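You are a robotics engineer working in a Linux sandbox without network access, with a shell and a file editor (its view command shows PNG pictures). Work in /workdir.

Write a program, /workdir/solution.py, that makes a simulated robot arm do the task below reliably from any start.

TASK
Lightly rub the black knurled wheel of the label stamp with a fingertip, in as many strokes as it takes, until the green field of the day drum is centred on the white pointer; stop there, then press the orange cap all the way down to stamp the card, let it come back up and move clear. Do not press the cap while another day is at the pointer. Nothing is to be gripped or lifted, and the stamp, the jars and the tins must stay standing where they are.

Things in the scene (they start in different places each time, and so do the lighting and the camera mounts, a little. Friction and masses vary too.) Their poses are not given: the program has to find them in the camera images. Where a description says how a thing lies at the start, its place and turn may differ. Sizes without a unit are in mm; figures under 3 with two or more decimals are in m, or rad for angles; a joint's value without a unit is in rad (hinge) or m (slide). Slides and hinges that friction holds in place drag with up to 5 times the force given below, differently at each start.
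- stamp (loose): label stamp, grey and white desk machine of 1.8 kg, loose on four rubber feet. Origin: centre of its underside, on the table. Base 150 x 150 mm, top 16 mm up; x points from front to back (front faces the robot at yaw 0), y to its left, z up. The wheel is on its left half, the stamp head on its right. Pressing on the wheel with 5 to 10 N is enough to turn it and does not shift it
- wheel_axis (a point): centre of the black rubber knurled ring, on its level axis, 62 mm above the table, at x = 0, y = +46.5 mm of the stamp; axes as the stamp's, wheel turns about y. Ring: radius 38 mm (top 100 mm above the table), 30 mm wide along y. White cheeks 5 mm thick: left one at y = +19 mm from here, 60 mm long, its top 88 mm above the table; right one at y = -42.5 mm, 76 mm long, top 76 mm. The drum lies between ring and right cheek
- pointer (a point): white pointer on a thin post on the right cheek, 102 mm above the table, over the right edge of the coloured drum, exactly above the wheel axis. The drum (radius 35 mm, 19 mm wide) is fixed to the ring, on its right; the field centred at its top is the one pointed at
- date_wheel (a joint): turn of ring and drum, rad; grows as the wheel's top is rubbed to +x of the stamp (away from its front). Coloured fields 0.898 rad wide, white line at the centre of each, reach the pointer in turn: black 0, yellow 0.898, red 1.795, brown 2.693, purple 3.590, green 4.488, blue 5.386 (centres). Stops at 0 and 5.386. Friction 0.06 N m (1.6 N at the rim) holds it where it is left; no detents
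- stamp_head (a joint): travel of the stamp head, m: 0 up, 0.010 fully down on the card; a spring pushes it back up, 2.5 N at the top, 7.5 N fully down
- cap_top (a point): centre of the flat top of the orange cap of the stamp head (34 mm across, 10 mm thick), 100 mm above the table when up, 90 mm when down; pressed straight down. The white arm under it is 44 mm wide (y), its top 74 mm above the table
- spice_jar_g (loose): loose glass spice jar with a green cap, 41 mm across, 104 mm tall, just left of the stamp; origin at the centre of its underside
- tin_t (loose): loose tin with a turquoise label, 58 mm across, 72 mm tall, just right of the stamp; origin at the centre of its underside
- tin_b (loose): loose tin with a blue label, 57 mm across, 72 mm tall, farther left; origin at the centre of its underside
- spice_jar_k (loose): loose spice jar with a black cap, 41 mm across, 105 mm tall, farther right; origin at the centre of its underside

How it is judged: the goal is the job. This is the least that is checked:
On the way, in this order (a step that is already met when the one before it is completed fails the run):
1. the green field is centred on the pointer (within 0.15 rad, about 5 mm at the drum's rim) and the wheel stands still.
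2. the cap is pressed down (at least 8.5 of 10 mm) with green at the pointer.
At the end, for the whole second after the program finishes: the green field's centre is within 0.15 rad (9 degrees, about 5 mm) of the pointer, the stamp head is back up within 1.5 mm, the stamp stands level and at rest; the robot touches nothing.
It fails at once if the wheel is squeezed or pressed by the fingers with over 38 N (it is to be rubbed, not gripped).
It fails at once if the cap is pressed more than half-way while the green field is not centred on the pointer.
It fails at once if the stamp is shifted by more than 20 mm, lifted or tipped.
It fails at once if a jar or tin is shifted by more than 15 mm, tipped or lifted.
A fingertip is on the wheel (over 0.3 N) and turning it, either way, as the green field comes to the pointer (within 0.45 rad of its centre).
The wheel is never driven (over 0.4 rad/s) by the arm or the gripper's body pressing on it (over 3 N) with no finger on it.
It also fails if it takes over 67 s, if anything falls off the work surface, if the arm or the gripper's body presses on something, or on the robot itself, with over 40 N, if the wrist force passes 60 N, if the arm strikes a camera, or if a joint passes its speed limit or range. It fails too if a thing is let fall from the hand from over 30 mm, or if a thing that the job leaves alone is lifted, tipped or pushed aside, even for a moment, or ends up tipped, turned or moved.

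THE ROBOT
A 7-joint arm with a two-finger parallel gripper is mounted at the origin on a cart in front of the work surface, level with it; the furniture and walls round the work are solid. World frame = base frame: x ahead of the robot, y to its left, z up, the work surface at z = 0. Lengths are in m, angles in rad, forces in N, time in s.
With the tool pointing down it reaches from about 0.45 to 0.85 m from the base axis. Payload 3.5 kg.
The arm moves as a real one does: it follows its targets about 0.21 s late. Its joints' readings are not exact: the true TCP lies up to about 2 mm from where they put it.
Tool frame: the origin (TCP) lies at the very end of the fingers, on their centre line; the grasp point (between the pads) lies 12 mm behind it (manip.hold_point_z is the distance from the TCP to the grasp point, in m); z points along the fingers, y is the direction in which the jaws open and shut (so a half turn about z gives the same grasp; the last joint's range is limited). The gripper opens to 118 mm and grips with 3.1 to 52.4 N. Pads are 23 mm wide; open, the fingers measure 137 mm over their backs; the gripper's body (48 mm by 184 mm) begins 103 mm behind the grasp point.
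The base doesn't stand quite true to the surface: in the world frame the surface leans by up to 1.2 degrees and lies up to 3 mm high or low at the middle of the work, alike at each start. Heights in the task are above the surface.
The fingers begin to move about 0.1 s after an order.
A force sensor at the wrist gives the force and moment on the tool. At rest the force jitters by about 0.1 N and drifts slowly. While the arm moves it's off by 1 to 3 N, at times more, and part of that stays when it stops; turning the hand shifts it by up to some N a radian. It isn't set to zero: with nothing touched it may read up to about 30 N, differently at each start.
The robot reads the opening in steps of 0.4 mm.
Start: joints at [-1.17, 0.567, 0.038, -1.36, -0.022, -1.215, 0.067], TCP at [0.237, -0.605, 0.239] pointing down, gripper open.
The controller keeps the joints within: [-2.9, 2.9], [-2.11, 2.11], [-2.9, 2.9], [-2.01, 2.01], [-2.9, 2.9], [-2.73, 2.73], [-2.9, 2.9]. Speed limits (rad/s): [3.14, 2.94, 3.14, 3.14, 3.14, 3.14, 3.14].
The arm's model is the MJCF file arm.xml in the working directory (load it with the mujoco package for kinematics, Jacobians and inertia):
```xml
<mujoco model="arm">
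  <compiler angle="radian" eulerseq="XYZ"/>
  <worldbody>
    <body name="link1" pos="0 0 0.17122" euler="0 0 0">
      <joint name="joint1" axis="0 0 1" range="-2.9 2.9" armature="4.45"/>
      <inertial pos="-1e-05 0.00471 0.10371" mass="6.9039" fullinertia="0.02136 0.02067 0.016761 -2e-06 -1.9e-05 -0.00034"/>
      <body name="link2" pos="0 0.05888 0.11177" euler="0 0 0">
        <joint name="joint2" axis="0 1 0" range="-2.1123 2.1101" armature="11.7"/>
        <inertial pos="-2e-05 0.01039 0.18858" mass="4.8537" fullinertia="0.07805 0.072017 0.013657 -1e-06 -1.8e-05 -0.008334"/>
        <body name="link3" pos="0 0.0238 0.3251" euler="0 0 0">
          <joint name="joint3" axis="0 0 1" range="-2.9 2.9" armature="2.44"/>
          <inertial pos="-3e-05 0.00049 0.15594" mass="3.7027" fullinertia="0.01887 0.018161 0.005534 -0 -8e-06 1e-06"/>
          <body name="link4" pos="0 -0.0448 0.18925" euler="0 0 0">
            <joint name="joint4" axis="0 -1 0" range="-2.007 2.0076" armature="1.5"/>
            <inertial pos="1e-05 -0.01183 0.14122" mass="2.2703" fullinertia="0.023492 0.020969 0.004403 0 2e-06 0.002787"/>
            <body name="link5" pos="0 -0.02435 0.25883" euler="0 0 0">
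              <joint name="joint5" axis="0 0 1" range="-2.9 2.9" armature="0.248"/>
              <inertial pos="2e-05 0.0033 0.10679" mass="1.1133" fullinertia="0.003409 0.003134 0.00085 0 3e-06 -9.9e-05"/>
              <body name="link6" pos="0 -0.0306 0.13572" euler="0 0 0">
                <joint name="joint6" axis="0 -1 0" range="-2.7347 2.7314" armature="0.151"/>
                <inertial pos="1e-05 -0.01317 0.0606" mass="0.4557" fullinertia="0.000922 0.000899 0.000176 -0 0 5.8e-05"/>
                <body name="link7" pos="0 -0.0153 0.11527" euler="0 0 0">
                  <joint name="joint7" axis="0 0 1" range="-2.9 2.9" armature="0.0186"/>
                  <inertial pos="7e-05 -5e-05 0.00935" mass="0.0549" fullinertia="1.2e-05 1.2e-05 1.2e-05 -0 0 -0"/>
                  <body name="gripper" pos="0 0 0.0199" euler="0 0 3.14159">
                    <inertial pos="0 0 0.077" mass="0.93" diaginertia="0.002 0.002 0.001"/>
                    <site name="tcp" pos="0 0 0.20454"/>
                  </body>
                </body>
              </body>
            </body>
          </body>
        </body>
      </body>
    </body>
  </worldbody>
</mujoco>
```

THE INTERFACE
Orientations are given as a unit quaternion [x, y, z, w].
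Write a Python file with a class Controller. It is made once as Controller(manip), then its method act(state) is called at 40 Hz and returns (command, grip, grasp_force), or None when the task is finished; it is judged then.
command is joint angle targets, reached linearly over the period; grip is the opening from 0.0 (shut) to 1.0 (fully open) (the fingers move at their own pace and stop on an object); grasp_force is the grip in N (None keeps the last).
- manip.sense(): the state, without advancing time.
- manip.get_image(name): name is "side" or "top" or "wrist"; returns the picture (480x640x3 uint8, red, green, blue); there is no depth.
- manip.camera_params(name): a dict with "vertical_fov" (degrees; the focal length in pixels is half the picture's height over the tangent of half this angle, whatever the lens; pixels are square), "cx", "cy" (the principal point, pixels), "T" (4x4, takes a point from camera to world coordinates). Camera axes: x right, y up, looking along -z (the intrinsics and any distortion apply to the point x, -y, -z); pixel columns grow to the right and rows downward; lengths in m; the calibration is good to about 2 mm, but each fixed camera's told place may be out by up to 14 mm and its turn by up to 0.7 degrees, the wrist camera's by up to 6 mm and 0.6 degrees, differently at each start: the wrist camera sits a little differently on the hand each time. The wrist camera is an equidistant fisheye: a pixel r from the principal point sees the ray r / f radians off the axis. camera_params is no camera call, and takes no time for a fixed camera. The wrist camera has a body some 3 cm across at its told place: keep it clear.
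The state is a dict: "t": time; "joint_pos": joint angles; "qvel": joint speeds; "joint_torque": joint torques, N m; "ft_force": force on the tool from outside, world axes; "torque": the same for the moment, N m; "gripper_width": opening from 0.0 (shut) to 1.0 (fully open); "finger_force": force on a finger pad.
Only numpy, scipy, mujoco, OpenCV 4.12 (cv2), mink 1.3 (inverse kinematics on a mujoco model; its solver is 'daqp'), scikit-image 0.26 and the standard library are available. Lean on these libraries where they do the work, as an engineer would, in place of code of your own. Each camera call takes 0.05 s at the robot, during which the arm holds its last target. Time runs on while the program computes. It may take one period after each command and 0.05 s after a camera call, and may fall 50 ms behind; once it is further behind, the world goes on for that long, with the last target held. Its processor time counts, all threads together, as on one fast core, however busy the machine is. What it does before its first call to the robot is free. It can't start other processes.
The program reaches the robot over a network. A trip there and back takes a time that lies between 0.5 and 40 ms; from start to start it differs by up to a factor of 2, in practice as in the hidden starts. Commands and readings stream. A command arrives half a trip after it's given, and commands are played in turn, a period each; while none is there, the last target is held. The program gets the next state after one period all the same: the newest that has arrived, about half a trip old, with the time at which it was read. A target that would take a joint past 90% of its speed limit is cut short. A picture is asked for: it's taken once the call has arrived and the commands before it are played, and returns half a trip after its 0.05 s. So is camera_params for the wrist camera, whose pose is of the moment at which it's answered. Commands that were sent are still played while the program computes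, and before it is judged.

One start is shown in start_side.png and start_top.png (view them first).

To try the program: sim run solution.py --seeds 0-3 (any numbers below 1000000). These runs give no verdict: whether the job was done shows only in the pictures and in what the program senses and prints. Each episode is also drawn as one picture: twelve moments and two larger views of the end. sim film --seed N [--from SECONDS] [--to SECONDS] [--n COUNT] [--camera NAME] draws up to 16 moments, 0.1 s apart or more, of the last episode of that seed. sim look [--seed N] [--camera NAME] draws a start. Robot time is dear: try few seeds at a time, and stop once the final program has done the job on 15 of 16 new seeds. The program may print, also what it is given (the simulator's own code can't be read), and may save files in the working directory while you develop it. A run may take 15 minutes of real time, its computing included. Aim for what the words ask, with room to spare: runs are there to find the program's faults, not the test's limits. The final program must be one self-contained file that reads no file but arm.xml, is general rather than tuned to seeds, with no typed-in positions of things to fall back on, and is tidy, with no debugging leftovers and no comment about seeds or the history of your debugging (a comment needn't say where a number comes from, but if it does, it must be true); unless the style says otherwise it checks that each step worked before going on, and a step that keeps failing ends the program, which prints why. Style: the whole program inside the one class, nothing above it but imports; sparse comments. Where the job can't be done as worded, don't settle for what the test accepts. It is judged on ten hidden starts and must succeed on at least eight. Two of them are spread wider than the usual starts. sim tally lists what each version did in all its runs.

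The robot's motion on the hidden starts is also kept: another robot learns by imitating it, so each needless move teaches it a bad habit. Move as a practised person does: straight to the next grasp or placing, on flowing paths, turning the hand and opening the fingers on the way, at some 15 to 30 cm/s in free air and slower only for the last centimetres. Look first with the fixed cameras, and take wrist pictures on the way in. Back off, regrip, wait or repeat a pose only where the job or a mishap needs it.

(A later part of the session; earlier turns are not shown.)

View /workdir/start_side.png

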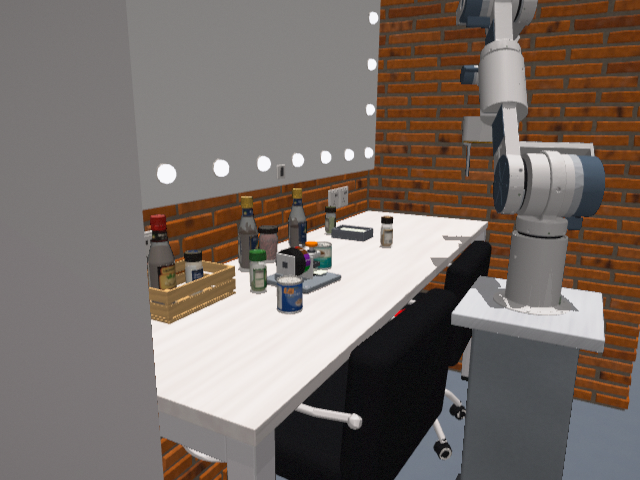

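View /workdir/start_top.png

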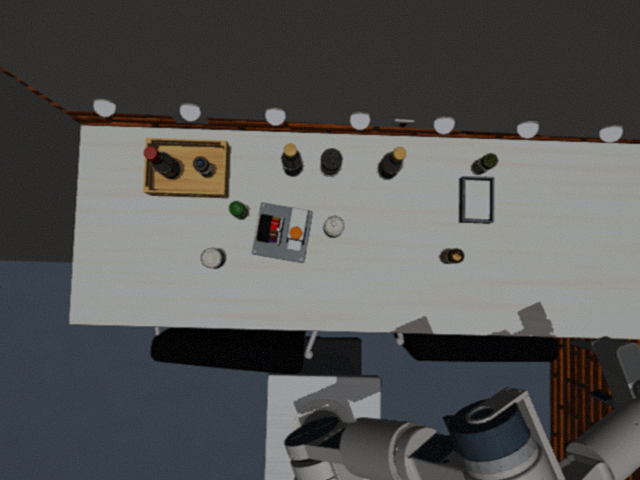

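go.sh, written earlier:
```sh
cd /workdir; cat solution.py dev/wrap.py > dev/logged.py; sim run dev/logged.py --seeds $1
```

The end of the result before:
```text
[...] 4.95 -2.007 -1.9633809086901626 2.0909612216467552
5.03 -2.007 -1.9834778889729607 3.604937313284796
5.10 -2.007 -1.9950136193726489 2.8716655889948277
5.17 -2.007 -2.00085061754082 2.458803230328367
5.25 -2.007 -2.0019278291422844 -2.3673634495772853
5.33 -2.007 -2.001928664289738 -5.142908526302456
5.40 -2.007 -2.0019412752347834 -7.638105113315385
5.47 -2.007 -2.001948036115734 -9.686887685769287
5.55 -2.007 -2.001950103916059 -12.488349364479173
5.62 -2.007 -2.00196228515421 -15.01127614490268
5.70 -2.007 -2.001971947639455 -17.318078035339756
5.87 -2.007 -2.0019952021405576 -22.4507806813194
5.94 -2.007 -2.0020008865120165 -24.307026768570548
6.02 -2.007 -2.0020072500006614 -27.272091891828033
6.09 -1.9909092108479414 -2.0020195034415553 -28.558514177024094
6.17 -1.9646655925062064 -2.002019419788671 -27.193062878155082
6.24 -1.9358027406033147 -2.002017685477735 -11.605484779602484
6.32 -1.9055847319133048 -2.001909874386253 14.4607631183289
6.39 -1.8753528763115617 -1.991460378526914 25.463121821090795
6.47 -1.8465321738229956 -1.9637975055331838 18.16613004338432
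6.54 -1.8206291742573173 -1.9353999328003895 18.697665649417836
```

```bash
cd /workdir; python - <<'E'
s=open('solution.py').read()
def rep(a,b):
    global s
    assert s.count(a)==1,a
    s=s.replace(a,b)
def between(a,b,new):
    global s
    i=s.index(a);j=s.index(b,i);s=s[:i]+new+s[j:]
rep("mink.ConfigurationLimit(self.model)]","mink.ConfigurationLimit(self.model, min_distance_from_limits=0.015)]")
rep('''        self.yaw = np.arctan2(hand[1, 0], hand[0, 0])
        self.stamp = None
''','''        self.attitude = np.array([0.0, np.arctan2(hand[1, 0], hand[0, 0])])  # lean and yaw
        self.sent, self.lagged = deque([self.target] * self.DELAY, self.DELAY), self.target
        self.stamp, self.lean = None, 0.0
''')
rep('''        self.state = state
        self.tip''','''        for _ in range(max(1, round((state["t"] - self.state["t"]) / self.DT))):
            self.sent.append(self.target)
            self.lagged = self.lagged + (self.sent[0] - self.lagged) * self.DT / self.LAG
        self.state = state
        self.tip''')
rep("np.pi, 0.0, self.yaw)","np.pi, *self.attitude)")
between("    def approach(self):","    def set_day",'''    def approach(self):
        way = np.sign(self.GREEN - self.look_from_top())
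        attitude = self.choose_attitude()
        start, goal = self.target, self.hover(way) + [0, 0, 0.025]
        # The path bows away from the base, where the elbow runs out of range.
        middle = (start + goal) / 2
        bow = max(0.0, 0.52 / np.hypot(*middle[:2]) - 1) * middle * [2, 2, 0] + [0, 0, 0.03]
        yield from self.follow([start, middle + bow, goal], self.CRUISE, 0.04, attitude, short=0.035)
        way = np.sign(self.GREEN - (yield from self.look()))
        attitude = self.choose_attitude()
        yield from self.glide(self.hover(way), arrive=[0, 0, -1], end_speed=0.02, attitude=attitude)
        return (yield from self.look())

    def choose_attitude(self):
        """Jaws along the wheel's axis; the hand leans out just enough to spare the elbow its stop."""
        shoulder, hand_length, least_reach = [0, 0, 0.283], 0.34, 0.52
        nearest = self.world([self.AXIS + [-0.04, 0, 0.04], self.CAP - [0.012, 0, 0.012]])
        for self.lean in np.arange(0, 0.6, 0.02):
            wrists = nearest + hand_length * self.stamp[:3, :3] @ [np.sin(self.lean), 0, np.cos(self.lean)]
            if np.linalg.norm(wrists - shoulder, axis=1).min() > least_reach:
                break
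        return np.array([self.lean, np.arctan2(self.stamp[1, 0], self.stamp[0, 0])])

''')
rep("self.CAP[2] + 0.016\n","self.CAP[2] + 0.016 + self.FLAT * np.sin(self.lean)\n")
between('''        sent = deque([np.array([along, gap])]''',"            if gripped is None:\n                if felt",'''        zero, gripped, lost, rest = self.state["ft_force"], None, 0.0, 0
        for _ in range(int(6 / self.DT)):
            load = self.load(zero)
            felt, actual = self.wheel_coordinates(way, self.lagged), self.wheel_coordinates(way, self.tip)[0]
            if gripped is None and load > 0.4 * force:
                gripped, self.touched[way] = actual, felt[1] + load / self.STIFFNESS
''')
rep('''            gap = felt[1] + (load - force) / self.STIFFNESS
            sent.append(np.array([along, gap]))
''','''            wanted = felt[1] + (load - force) / self.STIFFNESS
            gap = wanted if load > 0 or gripped is not None else min(gap, wanted)
''')
rep("self.CAP[2] + 0.022 - ","self.CAP[2] + 0.022 + self.FLAT * np.sin(self.lean) - ")
rep('''        top, up = self.world(self.CAP), self.stamp[:3, 2]
''','''        # A leaning fingertip presses with its lower edge.
        edge = self.FLAT * np.array([min(self.lean / 0.1, 1.0) * np.cos(self.lean), 0, -np.sin(self.lean)])
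        top, up = self.world(self.CAP - edge), self.stamp[:3, 2]
''')
rep('''        sent = deque([height] * self.DELAY, self.DELAY)
        felt, first, firm = height, None, 0
''','''        first, firm = None, 0
''')
rep("            felt += (sent[0] - felt) * self.DT / self.LAG\n","            felt = (self.lagged - top) @ up\n")
rep("            sent.append(height)\n","")
between("    def hover(self","    def glide",'''    def hover(self, way):
        return self.on_wheel(way, self.STROKE_START - 0.002, 0.019)

    def on_wheel(self, way, along, gap):
        """The TCP for a fingertip `gap` off the ring: straight over its flat end, arcs on its edges."""
        along = way * along - self.lean * self.RING
        flat = np.clip(along, -self.FLAT, self.FLAT)
        turn, radius = (along - flat) / self.RING, self.RING + gap
        leaning = self.stamp @ self.transform([*self.AXIS, 0, self.lean, 0])
        return self.apply(leaning, np.array([flat + radius * np.sin(turn), 0, radius * np.cos(turn)]))

    def wheel_coordinates(self, way, point):
        """The inverse of on_wheel."""
        x, _, z = (self.local(point) - self.AXIS) @ self.transform([0, 0, 0, 0, self.lean, 0])[:3, :3]
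        flat = np.clip(x, -self.FLAT, self.FLAT)
        along = flat + self.RING * (np.arctan2(x - flat, z) + self.lean)
        return way * along, np.hypot(x - flat, z) - self.RING

''')
rep("end_speed, yaw=None,","end_speed, attitude=None,")
rep("now, first_yaw = np.linalg.norm(self.velocity), self.yaw","now, first = np.linalg.norm(self.velocity), self.attitude")
rep('''            if yaw is not None:
                self.yaw = first_yaw + (yaw - first_yaw) * min(done / length, 1.0)''','''            if attitude is not None:
                self.attitude = first + (attitude - first) * min(done / length, 1.0)''')
open('solution.py','w').write(s)
w=open('dev/wrap.py').read()
w=w.replace("stamp=s.stamp))\n        return r\n","stamp=s.stamp,lean=s.lean,lagged=s.lagged))\n        return r\n").replace("'pad share","'lean %.2f minq4 %.3f'%(s.lean,min(l['qc'][3] for l in s.log)),'pad share")
open('dev/wrap.py','w').write(w)
t=open('dev/tr.py').read()
t=t.replace("c.stamp=l['stamp'];","c.stamp=l['stamp'];c.lean=l['lean'];").replace("c.along_wheel(1,p)*1e3,(np.hypot(x-f,h)-c.RING)*1e3)","*np.array(c.wheel_coordinates(1,p))*1e3)").replace("'||',sn(l['tcp'])","'||',sn(l['lagged'])[-13:],'||',sn(l['tcp'])")
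open('dev/tr.py','w').write(t)
E
sh dev/go.sh 3; python dev/tr.py $(ls data/r*|tail -1) 3.9 11
```

```text
seed 3: ran (15.34 s)
  peaks (forces smoothed over 0.04 s; joint_speed as a share of its limit): {'wrist_N': 23.23, 'joint_speed': 0.17}
  printed:
    t 0.00 look [590.1 -43.    0. ] [0.   0.   5.47] angle 1.02 score 0.87 share 0.98 cpu 0.008 
    t 2.82 look [ 5.90e+02 -3.41e+01  4.00e-01] [-1.04  0.44  5.72] angle 0.91 score 0.91 share 0.88 cpu 0.012 
    t 3.37 look [590.6 -33.5   0.9] [-0.43  0.36  5.79] angle 0.91 score 0.93 share 0.92 cpu 0.009 
       stroke 1.50 rad 8.0 False {np.float64(1.0): np.float64(-1.94)}
    t 7.77 look [591.  -33.2   0.7] [-0.42  0.23  5.93] angle 1.91 score 0.89 share 0.92 cpu 0.008 
       stroke 1.50 rad 8.0 False {np.float64(1.0): np.float64(-1.35)}
    t 11.22 look [591.  -33.2   0.6] [-0.39  0.23  5.9 ] angle 2.87 score 0.83 share 0.92 cpu 0.009 
    Stopped: the force on the fingers is too high
    /workdir/data/r1799220722255.pkl lean 0.00 minq4 -1.846 pad share 0.99 maxF wheel 25.6 cap 0.0
seed 3 drawn, picture: /workdir/pics/film_9_3.png
1 run
3.92 s  -30.7   0.0  35.3 |  -30.3  2.39 ||   -31.8 10.03 ||  -35.7   0.2  42.1 |  -31.2 10.83 || F   0.0 [0. 0. 0.] [-0.  17.4  9.8  6.1]
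3.97 s  -30.2  -0.0  35.1 |  -30.0  2.00 ||   -31.7  8.11 ||  -35.7   0.2  39.7 |  -32.2  8.80 || F   0.0 [-0.3 -0.2 -0.1] [ 0.  14.1 11.1  3.5]
4.02 s  -29.9  -0.0  35.2 |  -29.8  2.00 ||   -31.4  6.44 ||  -35.9   0.2  37.5 |  -33.3  7.04 || F   0.0 [ 0.  -0.5 -0.4] [ 0.1 10.2 11.9  1.4]
4.07 s  -29.7  -0.0  35.4 |  -29.5  2.00 ||   -31.0  5.07 ||  -36.2   0.2  35.6 |  -34.4  5.64 || F   0.0 [-0.2 -0.5 -0.4] [ 0.1  6.9 12.6 -0.1]
4.12 s  -29.5  -0.0  35.5 |  -29.3  2.00 ||   -30.7  4.06 ||  -36.2   0.2  34.3 |  -35.1  4.59 || F   0.0 [-0.7 -0.4 -0.6] [ 0.1  4.3 12.7 -0.9]
4.17 s  -29.2  -0.0  35.6 |  -29.0  2.00 ||   -30.4  3.39 ||  -35.1   0.1  34.0 |  -34.4  3.65 || F   0.0 [-0.3 -0.2 -0.5] [ 0.1  2.7 11.1 -1.5]
4.22 s  -29.0  -0.0  35.7 |  -28.8  1.94 ||   -30.1  2.94 ||  -33.6   0.1  34.2 |  -33.2  2.97 || F   0.0 [ 0.1 -0.3 -0.4] [ 0.1  2.   9.1 -2. ]
4.27 s  -28.6  -0.0  35.5 |  -28.5  1.63 ||   -29.8  2.63 ||  -32.3   0.0  34.5 |  -32.0  2.56 || F   0.0 [ 0.1 -0.2 -0.4] [ 0.2  2.2  7.8 -2.2]
4.32 s  -28.3  -0.0  35.4 |  -28.2  1.42 ||   -29.5  2.42 ||  -31.2   0.0  34.9 |  -31.0  2.32 || F   0.0 [-0.2 -0.3 -0.3] [ 0.2  2.5  6.9 -2.5]
4.37 s  -28.0  -0.0  35.4 |  -28.0  1.23 ||   -29.2  2.23 ||  -30.4  -0.0  35.2 |  -30.1  2.15 || F   0.0 [-0.4 -0.5 -0.2] [ 0.2  2.8  6.2 -2.8]
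4.42 s  -27.6  -0.0  35.3 |  -27.8  1.01 ||   -29.0  2.01 ||  -29.6  -0.0  35.3 |  -29.4  1.96 || F   0.0 [-0.5 -0.2 -0.3] [ 0.2  3.   5.8 -3.1]
4.47 s  -27.3  -0.0  35.2 |  -27.5  0.80 ||   -28.7  1.80 ||  -29.0  -0.1  35.4 |  -28.8  1.72 || F   0.0 [-0.4 -0.2 -0.2] [ 0.3  3.1  5.4 -3.3]
4.52 s  -27.0  -0.0  35.1 |  -27.3  0.60 ||   -28.5  1.60 ||  -28.4  -0.1  35.4 |  -28.3  1.46 || F   0.0 [-0.6 -0.1 -0.5] [ 0.3  3.1  5.1 -3.6]
4.57 s  -26.7  -0.0  35.0 |  -27.0  0.39 ||   -28.2  1.39 ||  -27.9  -0.1  35.4 |  -27.9  1.18 || F   0.0 [-0.5 -0.1 -0.2] [ 0.3  3.1  4.9 -3.8]
4.62 s  -26.4  -0.0  34.9 |  -26.7  0.18 ||   -28.0  1.18 ||  -27.4  -0.1  35.3 |  -27.5  0.91 || F   0.0 [-0.5 -0.3 -0.4] [ 0.3  3.   4.7 -4.1]
4.67 s  -26.1  -0.0  34.9 |  -26.5 -0.03 ||   -27.7  0.97 ||  -26.9  -0.1  35.2 |  -27.1  0.64 || F   0.0 [-0.4 -0.2 -0.3] [ 0.3  3.   4.5 -4.3]
4.72 s  -25.7  -0.0  34.8 |  -26.3 -0.24 ||   -27.5  0.76 ||  -26.4  -0.1  35.1 |  -26.7  0.38 || F   0.0 [-0.5 -0.1 -0.4] [ 0.4  2.9  4.4 -4.5]
4.77 s  -25.4  -0.0  34.7 |  -26.0 -0.45 ||   -27.2  0.55 ||  -26.0  -0.1  35.1 |  -26.3  0.13 || F   0.0 [-0.6 -0.2 -0.4] [ 0.4  2.9  4.3 -4.7]
4.82 s  -25.1  -0.0  34.6 |  -25.8 -0.66 ||   -27.0  0.34 ||  -25.5  -0.2  35.0 |  -26.0 -0.10 || F   0.0 [-0.5 -0.  -0.3] [ 0.4  2.9  4.2 -5. ]
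4.87 s  -24.8  -0.0  34.5 |  -25.5 -0.87 ||   -26.7  0.13 ||  -25.3  -0.2  34.9 |  -25.8 -0.26 || F   0.0 [-0.5  0.  -0.3] [ 0.4  2.9  4.1 -4.6]
4.92 s  -24.5  -0.0  34.4 |  -25.3 -1.08 ||   -26.5 -0.08 ||  -25.4  -0.2  34.8 |  -25.9 -0.33 || F   0.0 [-0.6 -0.1 -0.4] [ 0.5  2.9  4.1 -3.4]
4.97 s  -24.2  -0.0  34.3 |  -25.0 -1.28 ||   -26.2 -0.29 ||  -25.2  -0.2  34.7 |  -25.8 -0.47 || F   0.1 [-0.6 -0.1 -0.3] [ 0.5  2.9  4.  -2.9]
5.02 s  -23.9  -0.0  34.2 |  -24.7 -1.46 ||   -26.0 -0.50 ||  -25.1  -0.2  34.6 |  -25.7 -0.62 || F   0.3 [-0.7 -0.2 -0.2] [ 0.5  2.8  4.  -2.4]
5.07 s  -23.6  -0.0  34.1 |  -24.5 -1.65 ||   -25.7 -0.71 ||  -24.9  -0.2  34.5 |  -25.6 -0.77 || F   0.4 [-0.7 -0.3 -0. ] [ 0.5  2.8  4.  -2. ]
5.12 s  -23.4  -0.0  34.0 |  -24.3 -1.83 ||   -25.5 -0.91 ||  -24.7  -0.1  34.4 |  -25.4 -0.94 || F   0.6 [-0.8 -0.4  0.1] [ 0.3  2.8  3.9 -1.7]
5.17 s  -23.1  -0.0  33.9 |  -24.0 -2.01 ||   -25.2 -1.11 ||  -24.5   0.0  34.3 |  -25.3 -1.11 || F   0.8 [-1.1 -0.4  0. ] [-0.   2.7  3.9 -1.4]
5.22 s  -22.8  -0.0  33.8 |  -23.8 -2.18 ||   -25.0 -1.30 ||  -24.3   0.1  34.2 |  -25.1 -1.27 || F   1.0 [-1.5 -0.5  0.2] [-0.2  2.7  3.9 -1.2]
5.27 s  -22.5  -0.0  33.7 |  -23.5 -2.35 ||   -24.7 -1.49 ||  -24.1   0.2  34.1 |  -24.9 -1.44 || F   1.2 [-1.4 -0.5  0.2] [-0.3  2.7  3.9 -1. ]
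5.32 s  -22.2  -0.0  33.7 |  -23.3 -2.51 ||   -24.5 -1.68 ||  -23.9   0.2  34.0 |  -24.7 -1.61 || F   1.4 [-1.8 -0.6  0.6] [-0.3  2.6  3.9 -0.8]
5.37 s  -22.0  -0.0  33.6 |  -23.0 -2.65 ||   -24.2 -1.86 ||  -23.7   0.2  33.9 |  -24.6 -1.77 || F   1.7 [-2.  -0.4  0.8] [-0.2  2.5  3.9 -0.7]
5.42 s  -21.7  -0.0  33.6 |  -22.7 -2.76 ||   -24.0 -2.03 ||  -23.5   0.2  33.8 |  -24.5 -1.92 || F   2.2 [-2.7 -0.5  1.1] [-0.2  2.5  3.9 -0.5]
5.47 s  -21.5  -0.0  33.5 |  -22.5 -2.86 ||   -23.7 -2.20 ||  -23.4   0.2  33.7 |  -24.4 -2.06 || F   2.8 [-3.2 -0.3  1.4] [-0.2  2.3  3.9 -0.2]
5.52 s  -21.2  -0.0  33.6 |  -22.2 -2.94 ||   -23.5 -2.36 ||  -23.3   0.2  33.6 |  -24.3 -2.19 || F   3.4 [-3.9 -0.2  1.9] [-0.2  2.3  4.2 -0.2]
5.57 s  -20.6  -0.0  33.7 |  -21.6 -3.00 ||   -23.2 -2.50 ||  -23.2   0.1  33.6 |  -24.2 -2.30 || F   4.0 [-4.5 -0.3  2.4] [-0.2  2.5  5.3 -0.6]
5.62 s  -19.8  -0.0  33.8 |  -20.6 -3.04 ||   -23.0 -2.63 ||  -23.1   0.1  33.5 |  -24.2 -2.41 || F   4.7 [-5.3 -0.2  2.6] [-0.1  3.   7.2 -1.7]
5.67 s  -18.7  -0.0  34.1 |  -19.4 -3.08 ||   -22.7 -2.73 ||  -23.0   0.1  33.4 |  -24.1 -2.50 || F   5.2 [-6.2 -0.2  3.2] [-0.   3.8  9.9 -3.1]
5.72 s  -17.3  -0.0  34.3 |  -17.9 -3.13 ||   -22.2 -2.83 ||  -22.9   0.1  33.4 |  -24.0 -2.55 || F   5.6 [-6.8 -0.   3.3] [ 0.1  5.  13.1 -4.5]
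5.77 s  -15.6  -0.0  34.5 |  -16.0 -3.17 ||   -21.6 -2.91 ||  -22.8   0.1  33.4 |  -23.9 -2.59 || F   5.9 [-7.7  0.1  3.4] [ 0.2  6.5 16.8 -5.8]
5.82 s  -13.8  -0.0  34.7 |  -14.0 -3.18 ||   -20.8 -2.99 ||  -22.5   0.1  33.4 |  -23.6 -2.63 || F   6.4 [-8.2 -0.   3.6] [ 0.3  8.1 20.5 -6.9]
5.87 s  -12.0  -0.0  34.8 |  -12.0 -3.16 ||   -19.7 -3.07 ||  -22.2   0.0  33.5 |  -23.3 -2.68 || F   7.3 [-9.6  0.3  4.1] [ 0.5  9.5 23.5 -7.2]
5.92 s  -10.1  -0.0  35.0 |  -10.1 -3.03 ||   -18.3 -3.15 ||  -21.4   0.0  33.7 |  -22.4 -2.77 || F   9.0 [-10.5   0.7   5.7] [ 0.6 10.8 26.  -7.7]
5.97 s   -8.1  -0.0  35.1 |   -8.1 -2.88 ||   -16.8 -3.22 ||  -20.1  -0.0  34.0 |  -20.9 -2.85 || F  10.8 [-10.5   1.3   8. ] [ 0.7 11.9 27.7 -8.2]
6.02 s   -6.0  -0.0  35.3 |   -6.0 -2.70 ||   -15.0 -3.27 ||  -18.4  -0.1  34.3 |  -19.1 -2.89 || F  12.5 [-10.8   1.8   9.8] [ 0.9 12.8 28.9 -8.7]
6.07 s   -4.1  -0.0  35.6 |   -4.1 -2.41 ||   -13.2 -3.25 ||  -16.5  -0.1  34.7 |  -16.9 -2.84 || F  14.7 [-10.9   2.2  12.8] [ 1.  13.4 29.7 -9.6]
6.12 s   -2.0  -0.0  35.7 |   -2.0 -2.32 ||   -11.2 -3.15 ||  -14.2  -0.1  35.2 |  -14.5 -2.67 || F  14.7 [-9.9  0.7 13.4] [  0.8  14.1  29.8 -10.1]
6.17 s   -0.0  -0.0  35.7 |   -0.0 -2.25 ||    -9.4 -2.99 ||  -11.8  -0.0  35.6 |  -11.9 -2.41 || F  13.9 [-9.2  0.5 13.3] [  0.7  14.7  29.8 -10.9]
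6.22 s    2.0  -0.0  36.8 |    2.0 -1.19 ||    -7.5 -2.79 ||   -9.9  -0.1  36.2 |   -9.9 -1.78 || F  20.8 [-11.8   0.4  20.6] [  0.7  14.1  30.1 -11.3]
6.27 s    3.9  -0.0  36.9 |    3.9 -1.15 ||    -5.5 -2.63 ||   -7.7  -0.1  36.6 |   -7.7 -1.36 || F  19.8 [-10.5   0.7  19.4] [  0.7  14.7  30.  -11.6]
6.32 s    6.0  -0.0  37.1 |    6.0 -0.92 ||    -3.6 -2.26 ||   -5.5  -0.1  36.9 |   -5.5 -1.05 || F  18.7 [-9.9  0.4 18.1] [  0.8  14.9  30.1 -12.1]
6.37 s    7.9  -0.0  37.2 |    7.9 -0.83 ||    -1.6 -1.95 ||   -3.2  -0.1  37.3 |   -3.2 -0.74 || F  17.0 [-9.   0.5 16.4] [  0.8  15.2  30.  -12.3]
6.42 s    9.9  -0.0  37.3 |    9.9 -0.73 ||     0.4 -1.68 ||   -1.1  -0.1  37.5 |   -1.1 -0.50 || F  15.6 [-8.2  0.2 15. ] [  0.8  15.4  29.9 -12.5]
6.47 s   11.9  -0.0  37.4 |   12.0 -0.63 ||     2.4 -1.42 ||    1.0  -0.1  37.7 |    1.0 -0.33 || F  14.3 [-7.9 -0.1 13.9] [  0.8  15.5  29.9 -12.5]
6.52 s   13.9  -0.0  37.4 |   14.0 -0.53 ||     4.4 -1.22 ||    2.9  -0.1  37.8 |    2.9 -0.22 || F  13.5 [-8.1 -0.1 13. ] [  0.8  15.7  29.8 -12.1]
6.57 s   15.9  -0.0  37.2 |   15.9 -0.44 ||     6.4 -1.05 ||    4.8  -0.1  37.9 |    4.8 -0.14 || F  12.8 [-7.8  0.1 12.6] [  0.8  15.9  29.7 -11.6]
6.62 s   17.8  -0.0  37.0 |   17.9 -0.40 ||     8.4 -0.91 ||    6.8  -0.1  37.9 |    6.8 -0.08 || F  12.1 [-7.4 -0.1 11.9] [  0.8  16.3  29.4 -10.7]
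6.67 s   19.8  -0.0  36.5 |   19.9 -0.46 ||    10.3 -0.83 ||    8.7  -0.1  37.9 |    8.7 -0.06 || F  11.0 [-7.1 -0.1 10.7] [ 0.9 16.9 29.  -9.7]
6.72 s   21.6  -0.0  35.8 |   21.9 -0.61 ||    12.3 -0.81 ||   10.7  -0.1  37.9 |   10.7 -0.11 || F   9.6 [-6.9 -0.3  9.1] [ 0.9 17.5 28.2 -8.5]
6.77 s   23.5  -0.0  35.1 |   24.0 -0.72 ||    14.4 -0.79 ||   12.8  -0.1  37.8 |   12.8 -0.21 || F   8.5 [-6.3 -0.3  8.6] [ 0.9 18.  27.5 -7.3]
6.82 s   25.2  -0.0  34.3 |   25.9 -0.85 ||    16.4 -0.80 ||   14.8  -0.1  37.5 |   14.8 -0.28 || F   7.6 [-6.3  0.2  7.9] [ 0.8 18.5 26.5 -6.1]
6.87 s   26.6  -0.0  32.7 |   28.0 -1.74 ||    18.4 -0.86 ||   17.5  -0.1  37.1 |   17.6 -0.30 || F   1.0 [-1.5 -0.2  0.4] [ 0.7 19.1 23.8 -4.6]
6.92 s   28.3  -0.0  31.8 |   30.0 -1.81 ||    20.4 -0.93 ||   20.2  -0.1  36.6 |   20.4 -0.27 || F   1.0 [-0.8 -0.4  1. ] [ 0.7 19.  22.4 -5.2]
6.97 s   29.9  -0.0  30.7 |   32.0 -1.96 ||    22.3 -1.16 ||   22.5  -0.1  35.9 |   22.8 -0.35 || F   1.6 [-0.7  0.   1.6] [ 0.6 18.9 21.1 -5.2]
7.02 -   31.4  -0.0  31.2 |   33.0 -0.77 ||    24.3 -1.45 ||   23.8  -0.1  34.9 |   24.3 -0.82 || F   3.0 [-2.  -0.5  3.6] [ 0.6 16.8 21.5 -6.2]
7.07 -   33.1  -0.0  34.2 |   32.8  2.68 ||    26.3 -1.68 ||   25.1  -0.1  34.0 |   26.0 -1.24 || F   3.8 [-2.4 -0.5  4.8] [  0.6  11.9  24.8 -13.4]
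7.12 -   34.1  -0.0  38.7 |   31.5  7.10 ||    28.3 -1.89 ||   26.8  -0.1  33.0 |   27.9 -1.42 || F   3.9 [-1.9 -0.2  4.4] [  0.6   4.2  27.3 -23.6]
7.17 -   32.3  -0.0  44.3 |   28.0 11.15 ||    29.9 -1.31 ||   28.5  -0.1  32.3 |   29.8 -1.30 || F   2.0 [-1.2 -0.5  1.9] [  0.5  -8.7  21.9 -31.3]
7.22 -   27.0  -0.0  49.2 |   23.0 13.72 ||    30.8  0.35 ||   30.0  -0.1  32.2 |   31.3 -0.56 || F   0.0 [-0.2 -0.3 -1.1] [  0.2 -25.1   5.3 -30.7]
7.27 -   19.9  -0.0  52.8 |   17.4 15.52 ||    30.8  2.94 ||   31.2  -0.1  33.4 |   31.7  1.03 || F   0.0 [-0.2 -0.2 -0.8] [ -0.4 -41.  -18.3 -22.1]
7.32 -   12.3  -0.0  55.2 |   11.9 17.26 ||    29.3  5.80 ||   31.4  -0.1  34.8 |   31.2  2.33 || F   0.0 [ 0.1 -0.2 -0.9] [ -1.  -55.4 -42.8  -9.7]
7.37 -    4.5  -0.0  56.9 |    4.5 18.94 ||    26.4  8.30 ||   30.3  -0.1  36.8 |   29.3  3.50 || F   0.0 [-0.5 -0.2 -1.9] [ -1.5 -66.3 -64.6   3.6]
7.42 -   -3.4  -0.0  58.0 |   -3.4 20.01 ||    22.6 10.36 ||   30.0  -0.2  41.4 |   27.3  7.56 || F   0.0 [ 0.7 -0.2 -0.9] [ -2.1 -71.6 -85.6  15.5]
7.47 -  -11.4  -0.0  58.5 |  -11.3 20.49 ||    18.3 12.17 ||   27.1  -0.2  46.4 |   23.7 11.15 || F   0.0 [ 1.2 -0.   0.1] [ -2.7 -71.8 -99.5  25.5]
7.52 -  -19.4  -0.0  58.3 |  -16.4 20.95 ||    13.6 13.99 ||   20.6  -0.2  50.6 |   18.1 13.54 || F   0.0 [ 0.9 -0.2 -0.7] [  -3.3  -68.8 -106.9   36.6]
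7.57 -  -26.6  -0.0  57.5 |  -21.1 21.58 ||     8.0 15.92 ||   12.2  -0.0  54.0 |   11.9 16.06 || F   0.0 [ 0.1 -0.4 -0.3] [  -3.9  -63.3 -109.5   48. ]
7.62 -  -32.4  -0.0  56.0 |  -24.9 21.90 ||     1.0 17.41 ||    4.3   0.1  56.5 |    4.3 18.55 || F   0.0 [-0.5 -0.2 -0.2] [  -4.3  -55.5 -107.5   55.4]
7.67 -  -36.4  -0.0  53.7 |  -27.8 21.43 ||    -6.3 18.30 ||   -2.8   0.3  58.1 |   -2.8 20.10 || F   0.0 [-0.6 -0.7  0.2] [  -4.7  -45.2 -100.4   57.7]
7.72 -  -38.2  -0.0  51.1 |  -29.6 19.85 ||   -12.7 18.62 ||  -10.1   0.6  58.8 |  -10.1 20.82 || F   0.0 [-0.6 -0.7 -0.2] [ -4.9 -32.2 -87.1  57.1]
7.77 s  -38.5  -0.2  49.2 |  -30.4 18.35 ||   -17.1 19.17 ||  -17.1   0.5  59.1 |  -14.9 21.40 || F   0.0 [-0.7 -0.6 -0.1] [ -5.  -19.  -69.6  52.8]
7.89 s  -38.2  -0.2  46.6 |  -31.1 15.99 ||   -24.9 18.83 ||  -30.0   1.1  56.4 |  -23.4 21.53 || F   0.0 [-1.  -0.5  0.2] [ -5.    1.  -31.5  33.8]
7.94 s  -37.2  -0.2  43.9 |  -31.4 13.12 ||   -26.7 18.55 ||  -32.9   1.2  54.6 |  -25.5 20.87 || F   0.0 [-0.9 -0.1 -0.1] [ -4.9   8.2 -21.1  30.5]
7.99 s  -35.6  -0.1  41.4 |  -31.4 10.12 ||   -27.9 18.22 ||  -34.8   1.4  52.9 |  -27.1 19.98 || F   0.0 [-0.8 -0.4 -0.4] [ -4.7  14.4 -12.   27.6]
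8.04 s  -33.6  -0.1  39.1 |  -30.9  7.20 ||   -28.9 17.20 ||  -35.8   1.7  51.4 |  -28.1 19.09 || F   0.0 [-0.6  0.1 -0.4] [-4.4 20.3 -3.7 24. ]
8.09 s  -31.7  -0.0  37.3 |  -30.2  4.68 ||   -29.7 15.58 ||  -35.9   1.5  50.5 |  -28.4 18.29 || F   0.0 [-0.6 -0.2 -0.1] [-3.6 25.6  3.4 19.8]
8.14 s  -29.9  -0.0  36.0 |  -29.3  2.62 ||   -30.2 13.53 ||  -35.3   1.2  49.3 |  -28.4 16.98 || F   0.0 [-0.7 -0.3  0.1] [-2.8 28.6  8.7 15.3]
8.19 s  -28.3  -0.0  35.0 |  -28.5  1.00 ||   -30.3 11.24 ||  -34.5   0.9  47.2 |  -28.5 14.75 || F   0.0 [-0.5 -0.6 -0. ] [-2.  28.4 12.3 11. ]
8.24 s  -27.0  -0.0  34.2 |  -27.6 -0.20 ||   -30.2  8.91 ||  -34.3   0.7  44.2 |  -29.4 11.96 || F   0.0 [-0.4 -0.2 -0.2] [-1.3 25.7 15.3  7.4]
8.29 s  -26.1  -0.0  33.8 |  -26.9 -1.03 ||   -29.9  6.71 ||  -34.6   0.5  40.8 |  -30.9  9.10 || F   0.0 [-0.5 -0.1  0. ] [-0.8 21.6 17.6  4.7]
8.34 s  -25.6  -0.0  33.5 |  -26.6 -1.44 ||   -29.4  4.73 ||  -35.1   0.4  37.5 |  -32.7  6.58 || F   0.0 [-1.  -0.5 -0.7] [-0.4 16.7 18.8  2.8]
8.39 s  -25.3  -0.0  33.6 |  -26.3 -1.44 ||   -28.8  3.03 ||  -34.4   0.3  35.3 |  -33.2  4.34 || F   0.0 [-1.  -0.7 -0.4] [-0.1 11.7 17.3  1.4]
8.44 s  -25.1  -0.0  33.7 |  -26.1 -1.44 ||   -28.2  1.65 ||  -32.4   0.2  34.2 |  -32.2  2.30 || F   0.0 [-0.2 -0.2 -0.5] [ 0.   7.9 14.1  0. ]
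8.49 s  -24.9  -0.0  33.8 |  -25.8 -1.44 ||   -27.7  0.64 ||  -30.3   0.1  33.6 |  -30.8  0.79 || F   0.0 [-0.2 -0.4 -0.6] [ 0.1  5.1 10.9 -1. ]
8.54 s  -24.8  -0.0  34.3 |  -25.6 -1.00 ||   -27.2 -0.04 ||  -28.8   0.1  33.4 |  -29.6 -0.15 || F   0.3 [-0.5 -0.4 -0.3] [ 0.1  2.6  8.4 -2.2]
8.59 s  -24.5  -0.0  34.0 |  -25.3 -1.40 ||   -26.8 -0.50 ||  -27.9   0.1  33.3 |  -28.8 -0.67 || F   0.8 [-2.1 -0.2 -0.2] [ 0.2  2.4  7.4 -2.1]
8.64 s  -24.1  -0.0  33.9 |  -25.1 -1.69 ||   -26.5 -0.81 ||  -27.0   0.0  33.4 |  -28.0 -0.97 || F   1.0 [-1.8 -0.1  0. ] [ 0.2  2.5  6.6 -2.1]
8.69 s  -23.9  -0.0  33.9 |  -24.8 -1.78 ||   -26.2 -0.90 ||  -26.2   0.0  33.6 |  -27.1 -1.11 || F   1.0 [-1.5 -0.1  0.2] [ 0.2  2.5  5.9 -2.5]
8.74 s  -23.6  -0.0  33.8 |  -24.6 -1.96 ||   -25.9 -1.09 ||  -25.5  -0.0  33.8 |  -26.3 -1.20 || F   1.1 [-1.9 -0.   0.1] [ 0.2  2.8  5.3 -2.7]
8.79 s  -23.3  -0.0  33.7 |  -24.3 -2.13 ||   -25.6 -1.30 ||  -24.8  -0.0  34.0 |  -25.7 -1.32 || F   1.3 [-2.1 -0.1  0.4] [ 0.2  3.   4.9 -2.9]
8.84 s  -23.0  -0.0  33.7 |  -24.1 -2.25 ||   -25.3 -1.47 ||  -24.4  -0.0  34.0 |  -25.2 -1.50 || F   1.7 [-2.8 -0.1  0.5] [ 0.3  2.9  4.7 -3.2]
8.89 s  -22.8  -0.0  33.7 |  -23.8 -2.33 ||   -25.1 -1.65 ||  -24.0  -0.1  33.9 |  -24.9 -1.72 || F   2.6 [-3.5 -0.1  1. ] [ 0.3  2.7  4.6 -3.5]
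8.94 s  -22.5  -0.0  33.7 |  -23.5 -2.35 ||   -24.8 -1.82 ||  -23.7  -0.1  33.7 |  -24.7 -1.95 || F   3.7 [-4.7 -0.1  1.9] [ 0.3  2.4  4.9 -4. ]
8.99 s  -21.9  -0.0  33.9 |  -22.9 -2.42 ||   -24.5 -1.97 ||  -23.6  -0.1  33.6 |  -24.6 -2.12 || F   4.4 [-5.  -0.   2.4] [ 0.3  2.5  6.  -4.7]
9.04 s  -21.1  -0.0  34.0 |  -21.9 -2.51 ||   -24.3 -2.09 ||  -23.6  -0.1  33.5 |  -24.6 -2.18 || F   4.6 [-5.7  0.2  2.5] [ 0.4  3.   7.7 -5.1]
9.09 s  -20.0  -0.0  34.3 |  -20.7 -2.56 ||   -24.0 -2.18 ||  -23.5  -0.1  33.5 |  -24.6 -2.22 || F   4.9 [-6.3  0.1  2.6] [ 0.5  3.8 10.2 -6.2]
9.14 s  -18.6  -0.0  34.6 |  -19.2 -2.62 ||   -23.5 -2.27 ||  -23.4  -0.1  33.5 |  -24.5 -2.26 || F   5.2 [-6.9  0.1  2.6] [ 0.6  4.9 13.5 -7.6]
9.19 s  -16.9  -0.0  34.8 |  -17.4 -2.67 ||   -22.9 -2.37 ||  -23.3  -0.1  33.5 |  -24.3 -2.29 || F   5.6 [-7.6  0.2  2.9] [ 0.7  6.4 17.3 -9.2]
9.24 s  -15.0  -0.0  35.1 |  -15.4 -2.69 ||   -22.1 -2.45 ||  -23.0  -0.1  33.6 |  -24.0 -2.33 || F   6.1 [-8.4  0.2  3.1] [  0.9   7.9  21.  -10.4]
9.29 s  -13.2  -0.0  35.2 |  -13.4 -2.69 ||   -21.0 -2.54 ||  -22.4  -0.2  33.7 |  -23.4 -2.38 || F   6.8 [-9.3  0.2  3.9] [  1.    9.4  23.9 -11.1]
9.34 s  -11.3  -0.0  35.4 |  -11.4 -2.63 ||   -19.6 -2.64 ||  -21.6  -0.2  33.9 |  -22.5 -2.44 || F   8.0 [-10.1   0.4   5. ] [  1.1  10.6  26.1 -11.3]
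9.39 s   -9.4  -0.0  35.5 |   -9.4 -2.51 ||   -18.1 -2.72 ||  -20.4  -0.3  34.2 |  -21.1 -2.51 || F   9.6 [-10.5   0.7   6.7] [  1.3  11.7  27.8 -11.6]
9.44 s   -7.4  -0.0  35.6 |   -7.4 -2.38 ||   -16.4 -2.78 ||  -18.7  -0.3  34.6 |  -19.3 -2.55 || F  11.2 [-10.6   1.4   8.7] [  1.4  12.7  28.9 -11.9]
9.49 s   -5.4  -0.0  35.9 |   -5.4 -2.14 ||   -14.5 -2.80 ||  -16.8  -0.4  35.0 |  -17.2 -2.51 || F  13.3 [-10.4   2.   11.6] [  1.6  13.4  29.6 -12.6]
9.54 s   -3.4  -0.0  35.9 |   -3.4 -2.09 ||   -12.6 -2.77 ||  -14.6  -0.5  35.5 |  -14.8 -2.36 || F  13.5 [-9.7  2.6 12.2] [  1.7  14.2  29.8 -13. ]
9.59 s   -1.4  -0.0  36.0 |   -1.4 -2.03 ||   -10.7 -2.65 ||  -12.3  -0.5  35.8 |  -12.3 -2.14 || F  13.0 [-9.2  3.3 12.4] [  1.8  14.7  29.8 -13.7]
9.64 s    0.6  -0.0  37.1 |    0.6 -0.89 ||    -8.8 -2.48 ||  -10.4  -0.6  36.4 |  -10.4 -1.58 || F  20.7 [-11.5   4.6  20.2] [  2.   14.   30.3 -14.4]
9.69 s    2.6  -0.0  37.1 |    2.6 -0.93 ||    -6.8 -2.34 ||   -8.2  -0.7  36.8 |   -8.2 -1.16 || F  19.3 [-10.4   4.1  19.1] [  2.1  14.7  30.2 -14.4]
9.74 s    4.6  -0.0  37.3 |    4.6 -0.70 ||    -4.9 -1.99 ||   -6.0  -0.8  37.1 |   -6.0 -0.86 || F  18.3 [-9.5  4.4 18. ] [  2.3  14.9  30.2 -15. ]
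9.79 s    6.6  -0.0  37.4 |    6.6 -0.60 ||    -2.9 -1.68 ||   -3.8  -0.8  37.5 |   -3.8 -0.54 || F  16.7 [-9.   5.6 16.3] [  2.4  15.2  30.1 -15.2]
9.84 s    8.6  -0.0  37.5 |    8.6 -0.49 ||    -0.9 -1.43 ||   -1.6  -0.9  37.7 |   -1.6 -0.30 || F  15.5 [-8.3  5.8 15.2] [  2.6  15.4  30.1 -15.4]
9.89 s   10.6  -0.0  37.6 |   10.6 -0.38 ||     1.1 -1.18 ||    0.4  -0.8  37.9 |    0.4 -0.13 || F  14.4 [-7.9  5.3 14.1] [  2.7  15.5  30.1 -15.4]
9.94 s   12.6  -0.0  37.7 |   12.6 -0.27 ||     3.1 -0.98 ||    2.4  -0.8  38.0 |    2.4 -0.02 || F  13.6 [-7.9  5.9 13.5] [  2.9  15.6  30.1 -15.3]
9.99 s   14.6  -0.0  37.7 |   14.6 -0.18 ||     5.0 -0.81 ||    4.3  -0.9  38.1 |    4.3  0.06 || F  13.0 [-7.8  6.4 12.2] [  3.   15.8  30.1 -14.9]
10.04 s   16.6  -0.0  37.5 |   16.6 -0.12 ||     7.0 -0.66 ||    6.2  -0.9  38.1 |    6.2  0.13 || F  12.3 [-7.6  7.1 11.8] [  3.1  16.2  30.  -14.3]
10.09 s   18.6  -0.0  37.1 |   18.6 -0.16 ||     9.0 -0.55 ||    8.2  -0.9  38.2 |    8.2  0.16 || F  11.1 [-7.2  7.  10.6] [  3.3  16.7  29.6 -13.3]
10.14 s   20.5  -0.0  36.5 |   20.6 -0.28 ||    11.0 -0.49 ||   10.2  -1.0  38.1 |   10.2  0.14 || F   9.7 [-7.2  6.8  9.2] [  3.4  17.3  29.  -12.2]
10.19 s   22.3  -0.0  35.8 |   22.6 -0.48 ||    13.0 -0.48 ||   12.2  -1.2  38.0 |   12.2  0.04 || F   8.1 [-6.6  3.7  7.9] [  3.6  17.9  28.3 -10.9]
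10.24 s   24.1  -0.0  35.0 |   24.6 -0.62 ||    15.0 -0.50 ||   14.2  -1.4  37.8 |   14.2 -0.04 || F   7.0 [-6.2  0.4  7.2] [ 3.8 18.4 27.4 -9.6]
10.29 s   25.6  -0.0  33.5 |   26.6 -1.43 ||    17.0 -0.56 ||   16.7  -1.5  37.5 |   16.7 -0.07 || F   1.0 [-1.5 -0.8  0.9] [ 3.9 19.1 25.  -7.9]
10.34 s   27.3  -0.0  32.6 |   28.6 -1.57 ||    19.0 -0.66 ||   19.6  -1.5  37.1 |   19.6  0.08 || F   0.7 [-0.8 -0.4  0.3] [ 4.  19.1 23.3 -8.6]
10.39 s   29.0  -0.0  31.6 |   30.6 -1.65 ||    21.0 -0.77 ||   21.8  -1.6  36.5 |   22.0  0.03 || F   1.0 [-0.8  0.2  0.8] [ 4.1 19.  22.1 -8.3]
10.44 s   30.5  -0.0  30.5 |   32.6 -1.82 ||    23.0 -1.10 ||   23.1  -1.7  35.6 |   23.5 -0.41 || F   2.3 [-2.3 -0.2  2.4] [ 4.2 18.9 21.1 -5.7]
10.49 -   32.1  -0.0  32.8 |   32.7  1.02 ||    25.0 -1.37 ||   24.3  -1.7  34.6 |   24.9 -0.91 || F   3.3 [-2.8 -0.2  4.2] [  4.4  14.7  23.4 -10.8]
10.54 -   33.7  -0.0  36.6 |   32.1  5.06 ||    27.0 -1.59 ||   25.8  -1.8  33.7 |   26.7 -1.22 || F   3.7 [-2.2 -0.1  4.9] [  4.5   8.7  26.9 -19.7]
10.59 -   33.6  -0.0  41.8 |   29.8  9.54 ||    28.9 -1.53 ||   27.4  -1.8  32.8 |   28.6 -1.32 || F   3.2 [-2.  -0.9  3.6] [  4.5  -1.5  26.3 -29.2]
10.64 -   29.8  -0.0  47.2 |   25.4 12.78 ||    30.2 -0.40 ||   29.1  -1.4  32.4 |   30.4 -0.93 || F   0.5 [-0.7 -0.7 -0.3] [  3.8 -16.7  14.6 -32.6]
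10.69 -   23.3  -0.0  51.4 |   19.9 14.82 ||    30.7  1.77 ||   30.5  -1.0  32.9 |   31.3  0.21 || F   0.0 [-0.3 -0.4 -0.9] [  2.7 -33.5  -6.7 -27.2]
10.74 -   15.9  -0.0  54.3 |   14.4 16.50 ||    30.0  4.61 ||   31.3  -0.7  34.4 |   31.3  1.97 || F   0.0 [ 0.2 -0.  -0.1] [  1.4 -48.3 -31.5 -15.8]
10.79 -    8.1  -0.0  56.3 |    8.1 18.29 ||    27.7  7.32 ||   30.7  -0.5  35.8 |   30.2  2.86 || F   0.0 [ 0.2 -0.1 -1. ] [  0.2 -61.4 -54.7  -2.7]
10.84 -    0.2  -0.0  57.6 |    0.2 19.62 ||    24.4  9.56 ||   30.0  -0.4  39.1 |   28.2  5.49 || F   0.0 [-0.4  0.  -1.6] [ -0.8 -69.5 -76.4  10.6]
10.89 -   -7.7  -0.0  58.4 |   -7.7 20.36 ||    20.3 11.44 ||   28.9  -0.3  44.2 |   25.6  9.70 || F   0.0 [ 1.1 -0.3 -0.7] [ -1.6 -72.  -94.2  21. ]
10.94 -  -15.7  -0.0  58.5 |  -14.1 20.70 ||    15.8 13.22 ||   23.9  -0.3  48.8 |   20.8 12.45 || F   0.0 [ 0.6 -0.4 -0.1] [  -2.2  -70.3 -104.2   31.6]
10.99 -  -23.5  -0.0  58.0 |  -19.1 21.30 ||    11.1 15.11 ||   16.1  -0.1  52.5 |   14.7 14.78 || F   0.0 [ 0.3 -0.5 -0.1] [  -2.8  -66.  -109.    43.1]
```

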